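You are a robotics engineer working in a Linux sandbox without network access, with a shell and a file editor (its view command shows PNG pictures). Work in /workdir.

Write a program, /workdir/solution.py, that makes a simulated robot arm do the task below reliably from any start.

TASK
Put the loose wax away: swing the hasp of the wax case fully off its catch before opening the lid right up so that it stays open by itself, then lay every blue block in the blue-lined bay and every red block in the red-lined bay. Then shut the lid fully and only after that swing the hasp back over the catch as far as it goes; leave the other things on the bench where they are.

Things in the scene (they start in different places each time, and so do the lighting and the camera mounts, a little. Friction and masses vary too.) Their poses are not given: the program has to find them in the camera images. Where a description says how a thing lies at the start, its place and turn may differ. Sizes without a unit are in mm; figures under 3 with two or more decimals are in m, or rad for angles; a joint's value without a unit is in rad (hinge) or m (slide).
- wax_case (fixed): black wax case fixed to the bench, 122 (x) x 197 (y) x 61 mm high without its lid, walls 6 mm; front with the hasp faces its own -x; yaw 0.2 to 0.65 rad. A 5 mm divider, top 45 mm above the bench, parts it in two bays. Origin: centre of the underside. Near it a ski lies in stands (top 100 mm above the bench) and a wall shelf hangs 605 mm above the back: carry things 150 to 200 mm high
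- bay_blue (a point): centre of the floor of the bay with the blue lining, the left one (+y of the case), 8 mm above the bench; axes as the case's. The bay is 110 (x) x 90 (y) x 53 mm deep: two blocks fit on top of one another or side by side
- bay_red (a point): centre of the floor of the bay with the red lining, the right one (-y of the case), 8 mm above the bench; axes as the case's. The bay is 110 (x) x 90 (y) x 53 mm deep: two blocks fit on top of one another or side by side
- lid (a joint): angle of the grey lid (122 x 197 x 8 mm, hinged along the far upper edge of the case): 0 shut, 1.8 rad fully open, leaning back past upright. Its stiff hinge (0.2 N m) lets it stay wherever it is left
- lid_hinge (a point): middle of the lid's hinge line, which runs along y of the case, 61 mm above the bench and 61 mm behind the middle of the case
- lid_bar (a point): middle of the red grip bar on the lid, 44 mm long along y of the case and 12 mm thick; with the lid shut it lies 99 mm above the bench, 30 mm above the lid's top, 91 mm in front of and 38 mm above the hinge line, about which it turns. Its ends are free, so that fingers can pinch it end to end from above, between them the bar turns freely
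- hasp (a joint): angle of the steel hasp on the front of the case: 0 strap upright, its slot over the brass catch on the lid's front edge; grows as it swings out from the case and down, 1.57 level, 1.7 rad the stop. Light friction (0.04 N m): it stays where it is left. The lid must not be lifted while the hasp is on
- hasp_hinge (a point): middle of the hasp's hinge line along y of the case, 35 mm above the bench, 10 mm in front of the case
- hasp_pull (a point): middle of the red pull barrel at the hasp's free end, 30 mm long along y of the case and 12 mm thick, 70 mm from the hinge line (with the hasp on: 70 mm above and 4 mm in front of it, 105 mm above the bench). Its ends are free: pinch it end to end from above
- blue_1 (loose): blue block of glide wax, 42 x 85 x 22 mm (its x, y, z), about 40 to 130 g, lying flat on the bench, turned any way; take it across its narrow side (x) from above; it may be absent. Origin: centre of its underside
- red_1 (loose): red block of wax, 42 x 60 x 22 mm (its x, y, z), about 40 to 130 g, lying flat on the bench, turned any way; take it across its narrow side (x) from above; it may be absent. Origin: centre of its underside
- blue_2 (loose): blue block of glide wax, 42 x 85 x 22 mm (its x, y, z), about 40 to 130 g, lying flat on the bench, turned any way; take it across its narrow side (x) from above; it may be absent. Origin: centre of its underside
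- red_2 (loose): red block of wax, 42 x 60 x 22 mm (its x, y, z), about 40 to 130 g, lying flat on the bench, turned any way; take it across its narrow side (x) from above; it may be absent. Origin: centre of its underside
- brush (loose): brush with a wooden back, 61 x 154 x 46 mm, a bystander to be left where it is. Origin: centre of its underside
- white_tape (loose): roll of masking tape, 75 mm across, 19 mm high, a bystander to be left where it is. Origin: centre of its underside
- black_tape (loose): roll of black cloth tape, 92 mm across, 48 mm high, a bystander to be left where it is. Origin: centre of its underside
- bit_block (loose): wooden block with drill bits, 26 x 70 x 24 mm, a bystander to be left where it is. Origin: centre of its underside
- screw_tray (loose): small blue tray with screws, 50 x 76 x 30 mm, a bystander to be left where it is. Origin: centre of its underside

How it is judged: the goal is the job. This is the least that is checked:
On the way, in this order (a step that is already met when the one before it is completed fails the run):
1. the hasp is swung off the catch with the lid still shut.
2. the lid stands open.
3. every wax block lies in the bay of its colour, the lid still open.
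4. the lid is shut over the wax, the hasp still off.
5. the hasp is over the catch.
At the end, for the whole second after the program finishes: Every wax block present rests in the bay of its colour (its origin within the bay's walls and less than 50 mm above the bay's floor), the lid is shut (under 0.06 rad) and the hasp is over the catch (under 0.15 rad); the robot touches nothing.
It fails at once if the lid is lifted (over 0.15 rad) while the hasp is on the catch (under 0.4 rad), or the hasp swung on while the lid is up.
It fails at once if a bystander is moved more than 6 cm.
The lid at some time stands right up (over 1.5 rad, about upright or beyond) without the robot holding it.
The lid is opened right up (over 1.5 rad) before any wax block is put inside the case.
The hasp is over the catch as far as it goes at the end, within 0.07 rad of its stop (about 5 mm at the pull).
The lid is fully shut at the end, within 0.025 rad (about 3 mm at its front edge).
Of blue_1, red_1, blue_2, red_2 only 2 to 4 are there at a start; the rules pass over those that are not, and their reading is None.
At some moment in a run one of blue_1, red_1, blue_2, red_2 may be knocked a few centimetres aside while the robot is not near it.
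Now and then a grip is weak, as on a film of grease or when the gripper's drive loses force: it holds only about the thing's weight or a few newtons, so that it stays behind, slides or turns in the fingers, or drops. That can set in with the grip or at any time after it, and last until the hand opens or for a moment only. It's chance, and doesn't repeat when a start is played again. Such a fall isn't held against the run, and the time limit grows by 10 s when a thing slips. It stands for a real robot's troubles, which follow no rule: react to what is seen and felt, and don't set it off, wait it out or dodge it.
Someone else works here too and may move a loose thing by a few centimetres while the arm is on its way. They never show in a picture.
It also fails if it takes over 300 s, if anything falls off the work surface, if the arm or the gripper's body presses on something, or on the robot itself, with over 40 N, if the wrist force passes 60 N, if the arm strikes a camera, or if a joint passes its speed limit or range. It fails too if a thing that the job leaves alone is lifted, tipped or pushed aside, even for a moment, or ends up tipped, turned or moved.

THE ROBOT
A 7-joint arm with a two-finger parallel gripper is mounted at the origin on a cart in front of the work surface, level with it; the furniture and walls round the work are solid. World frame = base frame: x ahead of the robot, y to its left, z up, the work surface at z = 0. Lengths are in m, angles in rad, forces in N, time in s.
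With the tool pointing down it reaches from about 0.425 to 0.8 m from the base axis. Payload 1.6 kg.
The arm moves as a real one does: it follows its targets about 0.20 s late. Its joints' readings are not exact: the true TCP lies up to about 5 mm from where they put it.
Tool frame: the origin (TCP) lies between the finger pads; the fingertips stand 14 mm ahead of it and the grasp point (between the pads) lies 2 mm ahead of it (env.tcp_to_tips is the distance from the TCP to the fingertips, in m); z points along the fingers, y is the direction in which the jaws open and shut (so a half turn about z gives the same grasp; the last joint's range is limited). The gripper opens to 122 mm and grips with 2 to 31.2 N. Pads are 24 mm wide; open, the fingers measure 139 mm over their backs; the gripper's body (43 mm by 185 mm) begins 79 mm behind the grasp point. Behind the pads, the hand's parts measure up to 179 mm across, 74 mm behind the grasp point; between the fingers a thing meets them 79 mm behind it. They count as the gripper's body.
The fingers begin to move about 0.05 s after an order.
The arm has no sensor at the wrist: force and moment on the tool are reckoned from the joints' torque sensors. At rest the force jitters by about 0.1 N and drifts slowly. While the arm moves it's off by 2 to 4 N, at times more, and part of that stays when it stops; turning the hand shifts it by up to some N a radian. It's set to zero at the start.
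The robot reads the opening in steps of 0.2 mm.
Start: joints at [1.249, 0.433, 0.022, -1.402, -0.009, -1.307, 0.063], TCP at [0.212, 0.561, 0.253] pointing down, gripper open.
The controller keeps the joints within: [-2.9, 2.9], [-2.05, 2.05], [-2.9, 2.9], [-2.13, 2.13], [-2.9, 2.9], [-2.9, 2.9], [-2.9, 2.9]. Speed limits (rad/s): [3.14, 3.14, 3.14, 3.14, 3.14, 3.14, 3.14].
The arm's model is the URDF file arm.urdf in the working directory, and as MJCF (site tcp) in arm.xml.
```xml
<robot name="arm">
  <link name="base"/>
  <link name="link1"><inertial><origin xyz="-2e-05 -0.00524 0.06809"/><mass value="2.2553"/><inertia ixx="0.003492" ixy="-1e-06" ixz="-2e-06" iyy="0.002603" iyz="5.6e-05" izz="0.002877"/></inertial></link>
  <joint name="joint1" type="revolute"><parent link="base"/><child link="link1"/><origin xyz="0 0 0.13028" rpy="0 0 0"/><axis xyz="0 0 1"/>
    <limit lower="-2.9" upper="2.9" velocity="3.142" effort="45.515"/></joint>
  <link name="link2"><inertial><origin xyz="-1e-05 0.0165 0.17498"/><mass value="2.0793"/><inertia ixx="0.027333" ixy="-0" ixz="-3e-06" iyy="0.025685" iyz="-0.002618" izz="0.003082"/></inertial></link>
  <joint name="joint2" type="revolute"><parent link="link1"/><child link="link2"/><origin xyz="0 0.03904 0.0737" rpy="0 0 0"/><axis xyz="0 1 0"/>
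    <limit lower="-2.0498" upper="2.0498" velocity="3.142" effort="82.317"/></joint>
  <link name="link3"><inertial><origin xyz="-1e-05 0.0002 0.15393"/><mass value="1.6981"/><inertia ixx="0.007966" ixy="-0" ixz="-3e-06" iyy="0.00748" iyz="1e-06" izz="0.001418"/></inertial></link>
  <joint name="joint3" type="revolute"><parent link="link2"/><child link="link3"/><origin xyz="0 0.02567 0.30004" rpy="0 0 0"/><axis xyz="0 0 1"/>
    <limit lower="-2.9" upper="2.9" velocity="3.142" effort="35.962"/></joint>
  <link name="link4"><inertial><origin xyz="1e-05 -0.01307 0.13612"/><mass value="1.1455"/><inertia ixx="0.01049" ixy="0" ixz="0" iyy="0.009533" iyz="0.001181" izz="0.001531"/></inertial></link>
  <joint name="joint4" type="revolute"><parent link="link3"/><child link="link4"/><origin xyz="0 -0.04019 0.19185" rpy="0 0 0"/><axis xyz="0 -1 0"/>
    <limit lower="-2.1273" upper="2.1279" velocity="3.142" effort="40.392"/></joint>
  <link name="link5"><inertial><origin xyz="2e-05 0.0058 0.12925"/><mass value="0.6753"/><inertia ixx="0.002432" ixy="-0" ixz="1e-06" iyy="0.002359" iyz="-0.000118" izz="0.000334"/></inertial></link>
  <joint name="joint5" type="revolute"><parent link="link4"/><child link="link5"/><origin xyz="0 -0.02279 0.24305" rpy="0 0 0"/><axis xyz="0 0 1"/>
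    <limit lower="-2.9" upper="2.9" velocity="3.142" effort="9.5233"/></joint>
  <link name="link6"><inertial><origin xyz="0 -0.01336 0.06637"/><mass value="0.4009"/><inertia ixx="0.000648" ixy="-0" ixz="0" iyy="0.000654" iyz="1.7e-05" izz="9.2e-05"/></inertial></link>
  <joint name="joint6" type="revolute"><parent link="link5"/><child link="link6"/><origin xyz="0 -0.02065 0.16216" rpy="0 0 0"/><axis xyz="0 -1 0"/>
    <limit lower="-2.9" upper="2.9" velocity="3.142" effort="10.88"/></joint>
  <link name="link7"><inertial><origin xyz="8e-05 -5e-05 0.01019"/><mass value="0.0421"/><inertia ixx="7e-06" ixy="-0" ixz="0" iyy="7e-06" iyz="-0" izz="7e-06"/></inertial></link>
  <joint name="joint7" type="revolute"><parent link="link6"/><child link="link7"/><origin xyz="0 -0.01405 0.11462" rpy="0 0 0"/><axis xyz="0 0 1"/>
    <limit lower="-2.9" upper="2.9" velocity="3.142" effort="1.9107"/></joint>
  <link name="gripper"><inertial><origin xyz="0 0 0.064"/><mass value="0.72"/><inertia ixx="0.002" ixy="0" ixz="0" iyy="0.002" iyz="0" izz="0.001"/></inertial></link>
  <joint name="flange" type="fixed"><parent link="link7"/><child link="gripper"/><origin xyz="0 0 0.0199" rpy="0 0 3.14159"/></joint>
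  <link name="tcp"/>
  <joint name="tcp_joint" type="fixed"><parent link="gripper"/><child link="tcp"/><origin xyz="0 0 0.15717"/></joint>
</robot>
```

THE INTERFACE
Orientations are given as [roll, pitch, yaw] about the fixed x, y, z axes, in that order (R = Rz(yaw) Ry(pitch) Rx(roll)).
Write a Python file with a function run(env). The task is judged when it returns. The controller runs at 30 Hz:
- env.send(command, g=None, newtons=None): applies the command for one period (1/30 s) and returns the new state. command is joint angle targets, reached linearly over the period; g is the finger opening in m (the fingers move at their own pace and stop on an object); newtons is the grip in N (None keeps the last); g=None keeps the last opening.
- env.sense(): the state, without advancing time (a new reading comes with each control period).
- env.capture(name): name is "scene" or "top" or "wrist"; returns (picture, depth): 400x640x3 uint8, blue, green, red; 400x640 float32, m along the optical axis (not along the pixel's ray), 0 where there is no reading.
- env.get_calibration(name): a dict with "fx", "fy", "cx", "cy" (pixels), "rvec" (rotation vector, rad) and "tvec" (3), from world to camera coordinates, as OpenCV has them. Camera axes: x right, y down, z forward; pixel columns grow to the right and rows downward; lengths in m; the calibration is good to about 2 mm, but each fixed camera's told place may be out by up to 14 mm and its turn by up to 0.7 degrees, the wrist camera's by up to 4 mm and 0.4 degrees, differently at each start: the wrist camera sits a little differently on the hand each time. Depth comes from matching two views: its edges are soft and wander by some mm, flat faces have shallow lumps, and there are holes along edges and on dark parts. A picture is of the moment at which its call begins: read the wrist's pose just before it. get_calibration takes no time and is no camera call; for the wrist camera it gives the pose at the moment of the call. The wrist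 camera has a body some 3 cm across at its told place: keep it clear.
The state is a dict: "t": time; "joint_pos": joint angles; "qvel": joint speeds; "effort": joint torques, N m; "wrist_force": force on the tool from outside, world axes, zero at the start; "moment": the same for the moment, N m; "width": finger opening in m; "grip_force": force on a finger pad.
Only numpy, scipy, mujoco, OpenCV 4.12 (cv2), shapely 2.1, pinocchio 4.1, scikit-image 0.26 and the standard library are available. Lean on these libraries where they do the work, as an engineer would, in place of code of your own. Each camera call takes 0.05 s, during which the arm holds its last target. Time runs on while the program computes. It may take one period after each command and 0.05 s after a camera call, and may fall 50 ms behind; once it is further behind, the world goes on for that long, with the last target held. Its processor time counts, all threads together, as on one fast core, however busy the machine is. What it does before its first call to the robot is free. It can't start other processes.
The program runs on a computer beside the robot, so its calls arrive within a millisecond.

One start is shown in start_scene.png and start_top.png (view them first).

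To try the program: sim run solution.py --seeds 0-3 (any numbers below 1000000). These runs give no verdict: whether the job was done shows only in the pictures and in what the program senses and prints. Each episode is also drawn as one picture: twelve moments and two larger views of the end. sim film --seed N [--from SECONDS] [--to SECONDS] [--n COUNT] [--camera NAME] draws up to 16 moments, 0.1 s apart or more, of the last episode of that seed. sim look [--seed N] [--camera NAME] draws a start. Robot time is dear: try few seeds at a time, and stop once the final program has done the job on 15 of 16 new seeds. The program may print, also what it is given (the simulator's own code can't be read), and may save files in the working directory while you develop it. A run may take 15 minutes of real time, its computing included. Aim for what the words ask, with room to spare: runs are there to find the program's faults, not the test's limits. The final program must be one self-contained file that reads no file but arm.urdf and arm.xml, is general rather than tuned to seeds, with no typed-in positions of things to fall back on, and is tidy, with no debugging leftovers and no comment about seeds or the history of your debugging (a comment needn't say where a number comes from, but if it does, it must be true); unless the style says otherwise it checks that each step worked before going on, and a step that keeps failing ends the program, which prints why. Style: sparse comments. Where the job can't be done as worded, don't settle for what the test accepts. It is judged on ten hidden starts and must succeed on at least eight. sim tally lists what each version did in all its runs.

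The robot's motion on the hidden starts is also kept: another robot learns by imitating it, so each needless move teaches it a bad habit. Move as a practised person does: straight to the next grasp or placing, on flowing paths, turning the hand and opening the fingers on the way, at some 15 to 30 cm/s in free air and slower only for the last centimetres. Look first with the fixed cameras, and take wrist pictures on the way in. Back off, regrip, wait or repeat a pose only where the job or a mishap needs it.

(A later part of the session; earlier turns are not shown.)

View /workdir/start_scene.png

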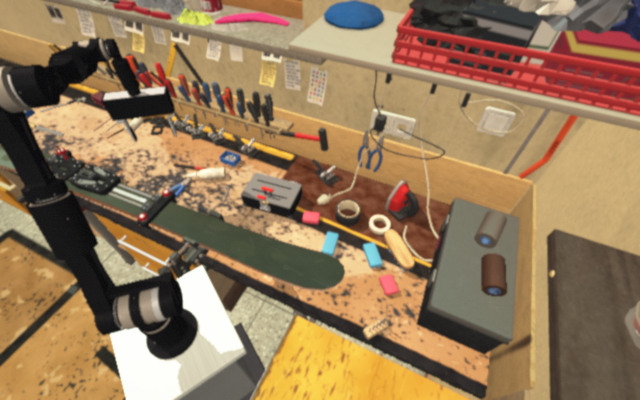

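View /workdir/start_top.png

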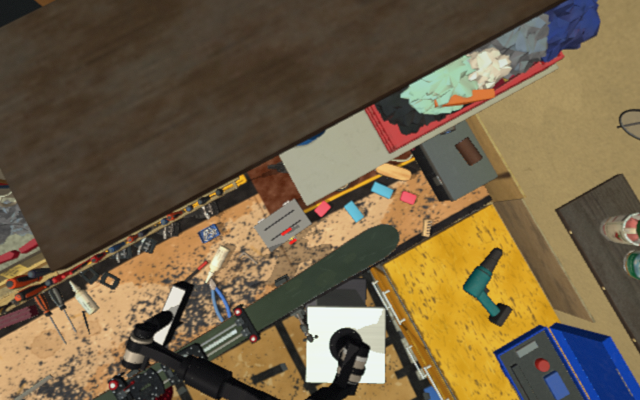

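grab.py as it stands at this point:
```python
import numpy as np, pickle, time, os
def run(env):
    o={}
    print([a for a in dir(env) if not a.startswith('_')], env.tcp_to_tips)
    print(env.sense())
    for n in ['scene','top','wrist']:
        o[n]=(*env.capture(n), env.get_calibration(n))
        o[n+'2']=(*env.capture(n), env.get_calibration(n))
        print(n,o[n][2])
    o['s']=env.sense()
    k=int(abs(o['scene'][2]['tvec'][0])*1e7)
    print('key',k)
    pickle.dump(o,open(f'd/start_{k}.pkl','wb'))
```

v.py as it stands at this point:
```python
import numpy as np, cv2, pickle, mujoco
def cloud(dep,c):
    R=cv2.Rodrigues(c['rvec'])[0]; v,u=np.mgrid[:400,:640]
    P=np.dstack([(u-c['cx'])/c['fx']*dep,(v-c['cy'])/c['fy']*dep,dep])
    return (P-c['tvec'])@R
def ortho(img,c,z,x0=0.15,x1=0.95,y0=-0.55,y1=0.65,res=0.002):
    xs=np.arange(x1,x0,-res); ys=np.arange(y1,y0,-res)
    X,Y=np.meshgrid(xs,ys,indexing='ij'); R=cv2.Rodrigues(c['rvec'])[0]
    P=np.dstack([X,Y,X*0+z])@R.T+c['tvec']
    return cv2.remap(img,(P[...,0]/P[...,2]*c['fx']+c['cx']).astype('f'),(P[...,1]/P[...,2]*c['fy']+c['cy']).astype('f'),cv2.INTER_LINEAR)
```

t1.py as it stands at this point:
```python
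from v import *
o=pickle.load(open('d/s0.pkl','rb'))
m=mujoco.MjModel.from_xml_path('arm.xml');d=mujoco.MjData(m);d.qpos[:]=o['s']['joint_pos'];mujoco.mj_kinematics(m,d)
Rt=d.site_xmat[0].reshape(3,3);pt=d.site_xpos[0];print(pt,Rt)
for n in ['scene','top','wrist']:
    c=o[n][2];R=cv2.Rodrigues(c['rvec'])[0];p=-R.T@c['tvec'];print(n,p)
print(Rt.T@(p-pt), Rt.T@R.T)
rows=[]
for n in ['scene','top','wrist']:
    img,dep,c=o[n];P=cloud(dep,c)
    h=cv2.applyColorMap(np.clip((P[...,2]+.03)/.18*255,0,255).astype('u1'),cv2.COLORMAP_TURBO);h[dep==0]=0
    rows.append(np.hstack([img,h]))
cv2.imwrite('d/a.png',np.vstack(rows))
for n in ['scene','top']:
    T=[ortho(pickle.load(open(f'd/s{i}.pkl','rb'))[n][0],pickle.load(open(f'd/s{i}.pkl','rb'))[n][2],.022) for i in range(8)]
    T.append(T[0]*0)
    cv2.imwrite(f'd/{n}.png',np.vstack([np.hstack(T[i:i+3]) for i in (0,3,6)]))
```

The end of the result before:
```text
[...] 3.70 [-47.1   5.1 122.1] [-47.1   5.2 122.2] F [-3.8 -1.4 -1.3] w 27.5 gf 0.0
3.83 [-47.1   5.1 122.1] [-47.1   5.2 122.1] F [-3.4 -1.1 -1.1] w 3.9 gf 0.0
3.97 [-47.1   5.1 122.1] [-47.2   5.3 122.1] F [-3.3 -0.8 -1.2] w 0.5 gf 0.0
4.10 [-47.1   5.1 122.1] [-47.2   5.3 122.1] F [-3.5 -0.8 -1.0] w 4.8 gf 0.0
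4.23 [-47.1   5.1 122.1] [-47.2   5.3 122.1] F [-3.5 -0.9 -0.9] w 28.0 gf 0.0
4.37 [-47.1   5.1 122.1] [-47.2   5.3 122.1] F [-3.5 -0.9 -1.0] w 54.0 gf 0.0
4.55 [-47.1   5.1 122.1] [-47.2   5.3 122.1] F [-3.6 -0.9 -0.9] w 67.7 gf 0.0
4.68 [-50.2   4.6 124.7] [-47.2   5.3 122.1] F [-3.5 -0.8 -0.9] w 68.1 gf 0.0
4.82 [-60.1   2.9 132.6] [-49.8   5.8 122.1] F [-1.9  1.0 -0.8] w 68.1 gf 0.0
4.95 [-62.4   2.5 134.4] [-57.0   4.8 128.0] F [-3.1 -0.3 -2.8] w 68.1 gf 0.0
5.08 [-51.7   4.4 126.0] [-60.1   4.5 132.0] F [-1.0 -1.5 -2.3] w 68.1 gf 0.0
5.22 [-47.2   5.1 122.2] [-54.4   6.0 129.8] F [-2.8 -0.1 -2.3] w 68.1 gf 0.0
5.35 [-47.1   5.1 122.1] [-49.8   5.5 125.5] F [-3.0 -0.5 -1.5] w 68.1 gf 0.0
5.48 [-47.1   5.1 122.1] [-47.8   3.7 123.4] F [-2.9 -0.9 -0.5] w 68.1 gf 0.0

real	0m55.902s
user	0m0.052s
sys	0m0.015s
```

```bash
cd /workdir; cat > grab.py <<'E'
import pickle
def run(env):
    o={n:(*env.capture(n), env.get_calibration(n)) for n in ['scene','top','wrist']}
    o['s']=env.sense();k=int(abs(o['scene'][2]['tvec'][0])*1e7);print('key',k)
    pickle.dump(o,open(f'd/g{k}.pkl','wb'))
E
sim run grab.py --seeds 8-35 | awk '/^seed [0-9]+:/{s=$2+0} $1=="key"{print "mv d/g"$2".pkl d/s"s".pkl"}' | sh
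sed -i '/^for f in/,$d' off.py; cat > o1.py <<'E'
exec(open('off.py').read())
from v import ortho
T=[]
for i in range(36):
    o=pickle.load(open(f'd/s{i}.pkl','rb'));j=Job(Fake(o));c=j.case.origin
    print(i,c,'%.2f off %.3f lat %.3f'%(j.case.yaw,c@[.866,.5,0],c@[-.5,.866,0]),list(j.total.values()),'%.1f'%j.elbow,[round(float(b.seen),2) for b in j.strays],j.wrist_shift*1e3)
    im=ortho(o['top'][0],o['top'][2],.022,.4,.75,-.4,.2)
    for b in j.strays:cv2.circle(im,(int((.2-b.centre[1])/.002),int((.75-b.centre[0])/.002)),4,(0,255,0),-1)
    T.append(cv2.putText(im,str(i),(3,15),0,.6,(255,255,255),2))
    if i in(1,5):
        P=j.views[1].cloud(1);P=P[(P[:,1]>.28)&(P[:,1]<.48)&(P[:,0]>.5)]
        print([(round(z,2),round(float(np.percentile(F@[.866,.5,0],2)),3)) for z in np.arange(.3,.7,.03).tolist() if len(F:=P[abs(P[:,2]-z)<.015])>5])
cv2.imwrite('d/a.png',np.vstack([np.hstack(T[i:i+6]) for i in range(0,36,6)]))
E
python o1.py; sim film --seed 5 --from 9 --to 10.6 --n 4
```

View /workdir/d/a.png

```text
0 [0.494 0.316 0.   ] 0.22 off 0.586 lat 0.027 [1, 2] 0.0 [0.66, 0.55, 0.52] [ 1.804 -1.044  4.332]
1 [0.448 0.316 0.   ] 0.64 off 0.546 lat 0.050 [1, 1] 1.1 [0.66, 0.46] [1.393 2.842 4.118]
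[(0.3, 0.825), (0.33, 0.831), (0.36, 0.836), (0.39, 0.838), (0.42, 0.841), (0.45, 0.797), (0.48, 0.796), (0.54, 0.846), (0.57, 0.845), (0.6, 0.845), (0.63, 0.843)]
2 [0.48  0.292 0.   ] 0.24 off 0.562 lat 0.013 [2, 2] 0.2 [0.67, 0.65, 0.63, 0.57] [ 3.348 -0.572  3.642]
3 [0.453 0.251 0.   ] 0.47 off 0.517 lat -0.009 [2, 0] 1.0 [0.73, 0.68] [ 0.177 -0.401  4.473]
4 [0.482 0.339 0.   ] 0.23 off 0.587 lat 0.053 [0, 2] 0.0 [0.6, 0.43] [-0.635 -0.168  1.095]
5 [0.531 0.311 0.   ] 0.31 off 0.615 lat 0.004 [2, 0] 0.4 [0.68, 0.66] [-2.198 -1.101  1.985]
[(0.3, 0.825), (0.33, 0.833), (0.36, 0.837), (0.39, 0.84), (0.42, 0.842), (0.45, 0.799), (0.48, 0.799), (0.54, 0.834), (0.57, 0.847), (0.6, 0.846), (0.63, 0.846)]
6 [0.5   0.336 0.   ] 0.37 off 0.601 lat 0.041 [2, 1] 0.4 [0.73, 0.62, 0.57] [ 0.488 -1.833  4.547]
7 [0.481 0.304 0.   ] 0.29 off 0.568 lat 0.022 [2, 0] 0.2 [0.77, 0.69] [-0.127  1.528  4.667]
8 [0.486 0.369 0.   ] 0.56 off 0.606 lat 0.077 [2, 2] 0.7 [0.7, 0.6, 0.57, 0.46] [1.841 1.131 4.089]
9 [0.544 0.341 0.   ] 0.56 off 0.642 lat 0.024 [2, 2] 0.9 [0.73, 0.71, 0.54, 0.48] [ 0.257 -1.56   4.502]
10 [0.495 0.354 0.   ] 0.29 off 0.606 lat 0.059 [1, 1] 0.1 [0.76, 0.38] [2.479 2.34  1.4  ]
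11 [0.509 0.312 0.   ] 0.23 off 0.597 lat 0.016 [2, 2] 0.1 [0.77, 0.71, 0.64, 0.64] [ 3.543 -1.378  3.138]
12 [0.52  0.328 0.   ] 0.29 off 0.614 lat 0.024 [2, 2] 0.2 [0.7, 0.66, 0.61, 0.56] [-0.727  0.195  4.902]
13 [0.488 0.332 0.   ] 0.29 off 0.588 lat 0.043 [2, 1] 0.1 [0.75, 0.75, 0.56] [ 0.3   -1.901  5.046]
14 [0.502 0.323 0.   ] 0.59 off 0.596 lat 0.029 [2, 1] 0.9 [0.73, 0.71, 0.7] [ 2.102 -0.878  3.949]
15 [0.502 0.345 0.   ] 0.21 off 0.607 lat 0.048 [2, 2] 0.0 [0.7, 0.7, 0.68, 0.58] [-0.161  3.619  5.167]
16 [0.508 0.268 0.   ] 0.32 off 0.574 lat -0.022 [2, 2] 0.5 [0.73, 0.66, 0.6, 0.57] [2.686 0.531 5.098]
17 [0.448 0.276 0.   ] 0.37 off 0.526 lat 0.015 [2, 1] 0.5 [0.74, 0.69, 0.44] [-2.036  1.008  6.   ]
18 [0.506 0.365 0.   ] 0.22 off 0.620 lat 0.063 [1, 1] 0.0 [0.69, 0.67] [ 3.109 -0.628  5.5  ]
19 [0.503 0.365 0.   ] 0.23 off 0.618 lat 0.065 [1, 1] 0.0 [0.74, 0.49] [1.995 1.713 2.996]
20 [0.468 0.279 0.   ] 0.44 off 0.545 lat 0.008 [2, 2] 0.7 [0.73, 0.7, 0.67, 0.65] [-0.271  0.164  4.814]
21 [0.489 0.378 0.   ] 0.25 off 0.613 lat 0.083 [2, 2] 0.0 [0.7, 0.65, 0.6, 0.52] [-0.815 -0.329  4.017]
22 [0.502 0.336 0.   ] 0.47 off 0.603 lat 0.040 [2, 2] 0.6 [0.67, 0.65, 0.52, 0.41] [ 1.612 -0.714  2.4  ]
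23 [0.476 0.304 0.   ] 0.22 off 0.564 lat 0.025 [1, 1] 0.0 [0.77, 0.38] [ 1.11 -0.16  6.  ]
24 [0.515 0.319 0.   ] 0.42 off 0.605 lat 0.019 [2, 2] 0.6 [0.71, 0.7, 0.55, 0.5] [-2.649  2.964  1.948]
25 [0.476 0.269 0.   ] 0.39 off 0.547 lat -0.005 [2, 2] 0.7 [0.76, 0.72, 0.66, 0.47] [1.951 2.403 2.989]
26 [0.461 0.32  0.   ] 0.52 off 0.560 lat 0.047 [2, 2] 0.7 [0.67, 0.67, 0.52, 0.47] [4.23  0.507 3.768]
27 [0.492 0.263 0.   ] 0.37 off 0.557 lat -0.018 [2, 1] 0.7 [0.76, 0.74, 0.47] [ 0.125 -2.739  2.185]
28 [0.477 0.379 0.   ] 0.25 off 0.602 lat 0.090 [0, 2] 0.0 [0.61, 0.6] [-1.219  1.416  1.571]
29 [0.446 0.306 0.   ] 0.32 off 0.539 lat 0.042 [1, 2] 0.2 [0.69, 0.54, 0.49] [ 2.051 -0.476  5.045]
30 [0.459 0.317 0.   ] 0.47 off 0.556 lat 0.045 [2, 0] 0.6 [0.77, 0.7] [ 2.335 -0.061  2.049]
31 [0.555 0.317 0.   ] 0.44 off 0.639 lat -0.003 [1, 1] 0.7 [0.73, 0.43] [-1.658 -2.354  4.933]
32 [0.512 0.336 0.   ] 0.32 off 0.611 lat 0.035 [1, 1] 0.2 [0.72, 0.67] [0.564 0.508 4.492]
33 [0.45 0.28 0.  ] 0.31 off 0.530 lat 0.018 [1, 1] 0.3 [0.63, 0.6] [-2.989  0.04   2.628]
34 [0.48  0.295 0.   ] 0.48 off 0.564 lat 0.015 [2, 2] 0.8 [0.64, 0.62, 0.46, 0.37] [2.496 1.635 4.7  ]
35 [0.513 0.318 0.   ] 0.64 off 0.603 lat 0.019 [0, 2] 1.1 [0.57, 0.53] [ 2.523 -1.078  0.676]
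picture: /workdir/pics/part_0_5.png
```

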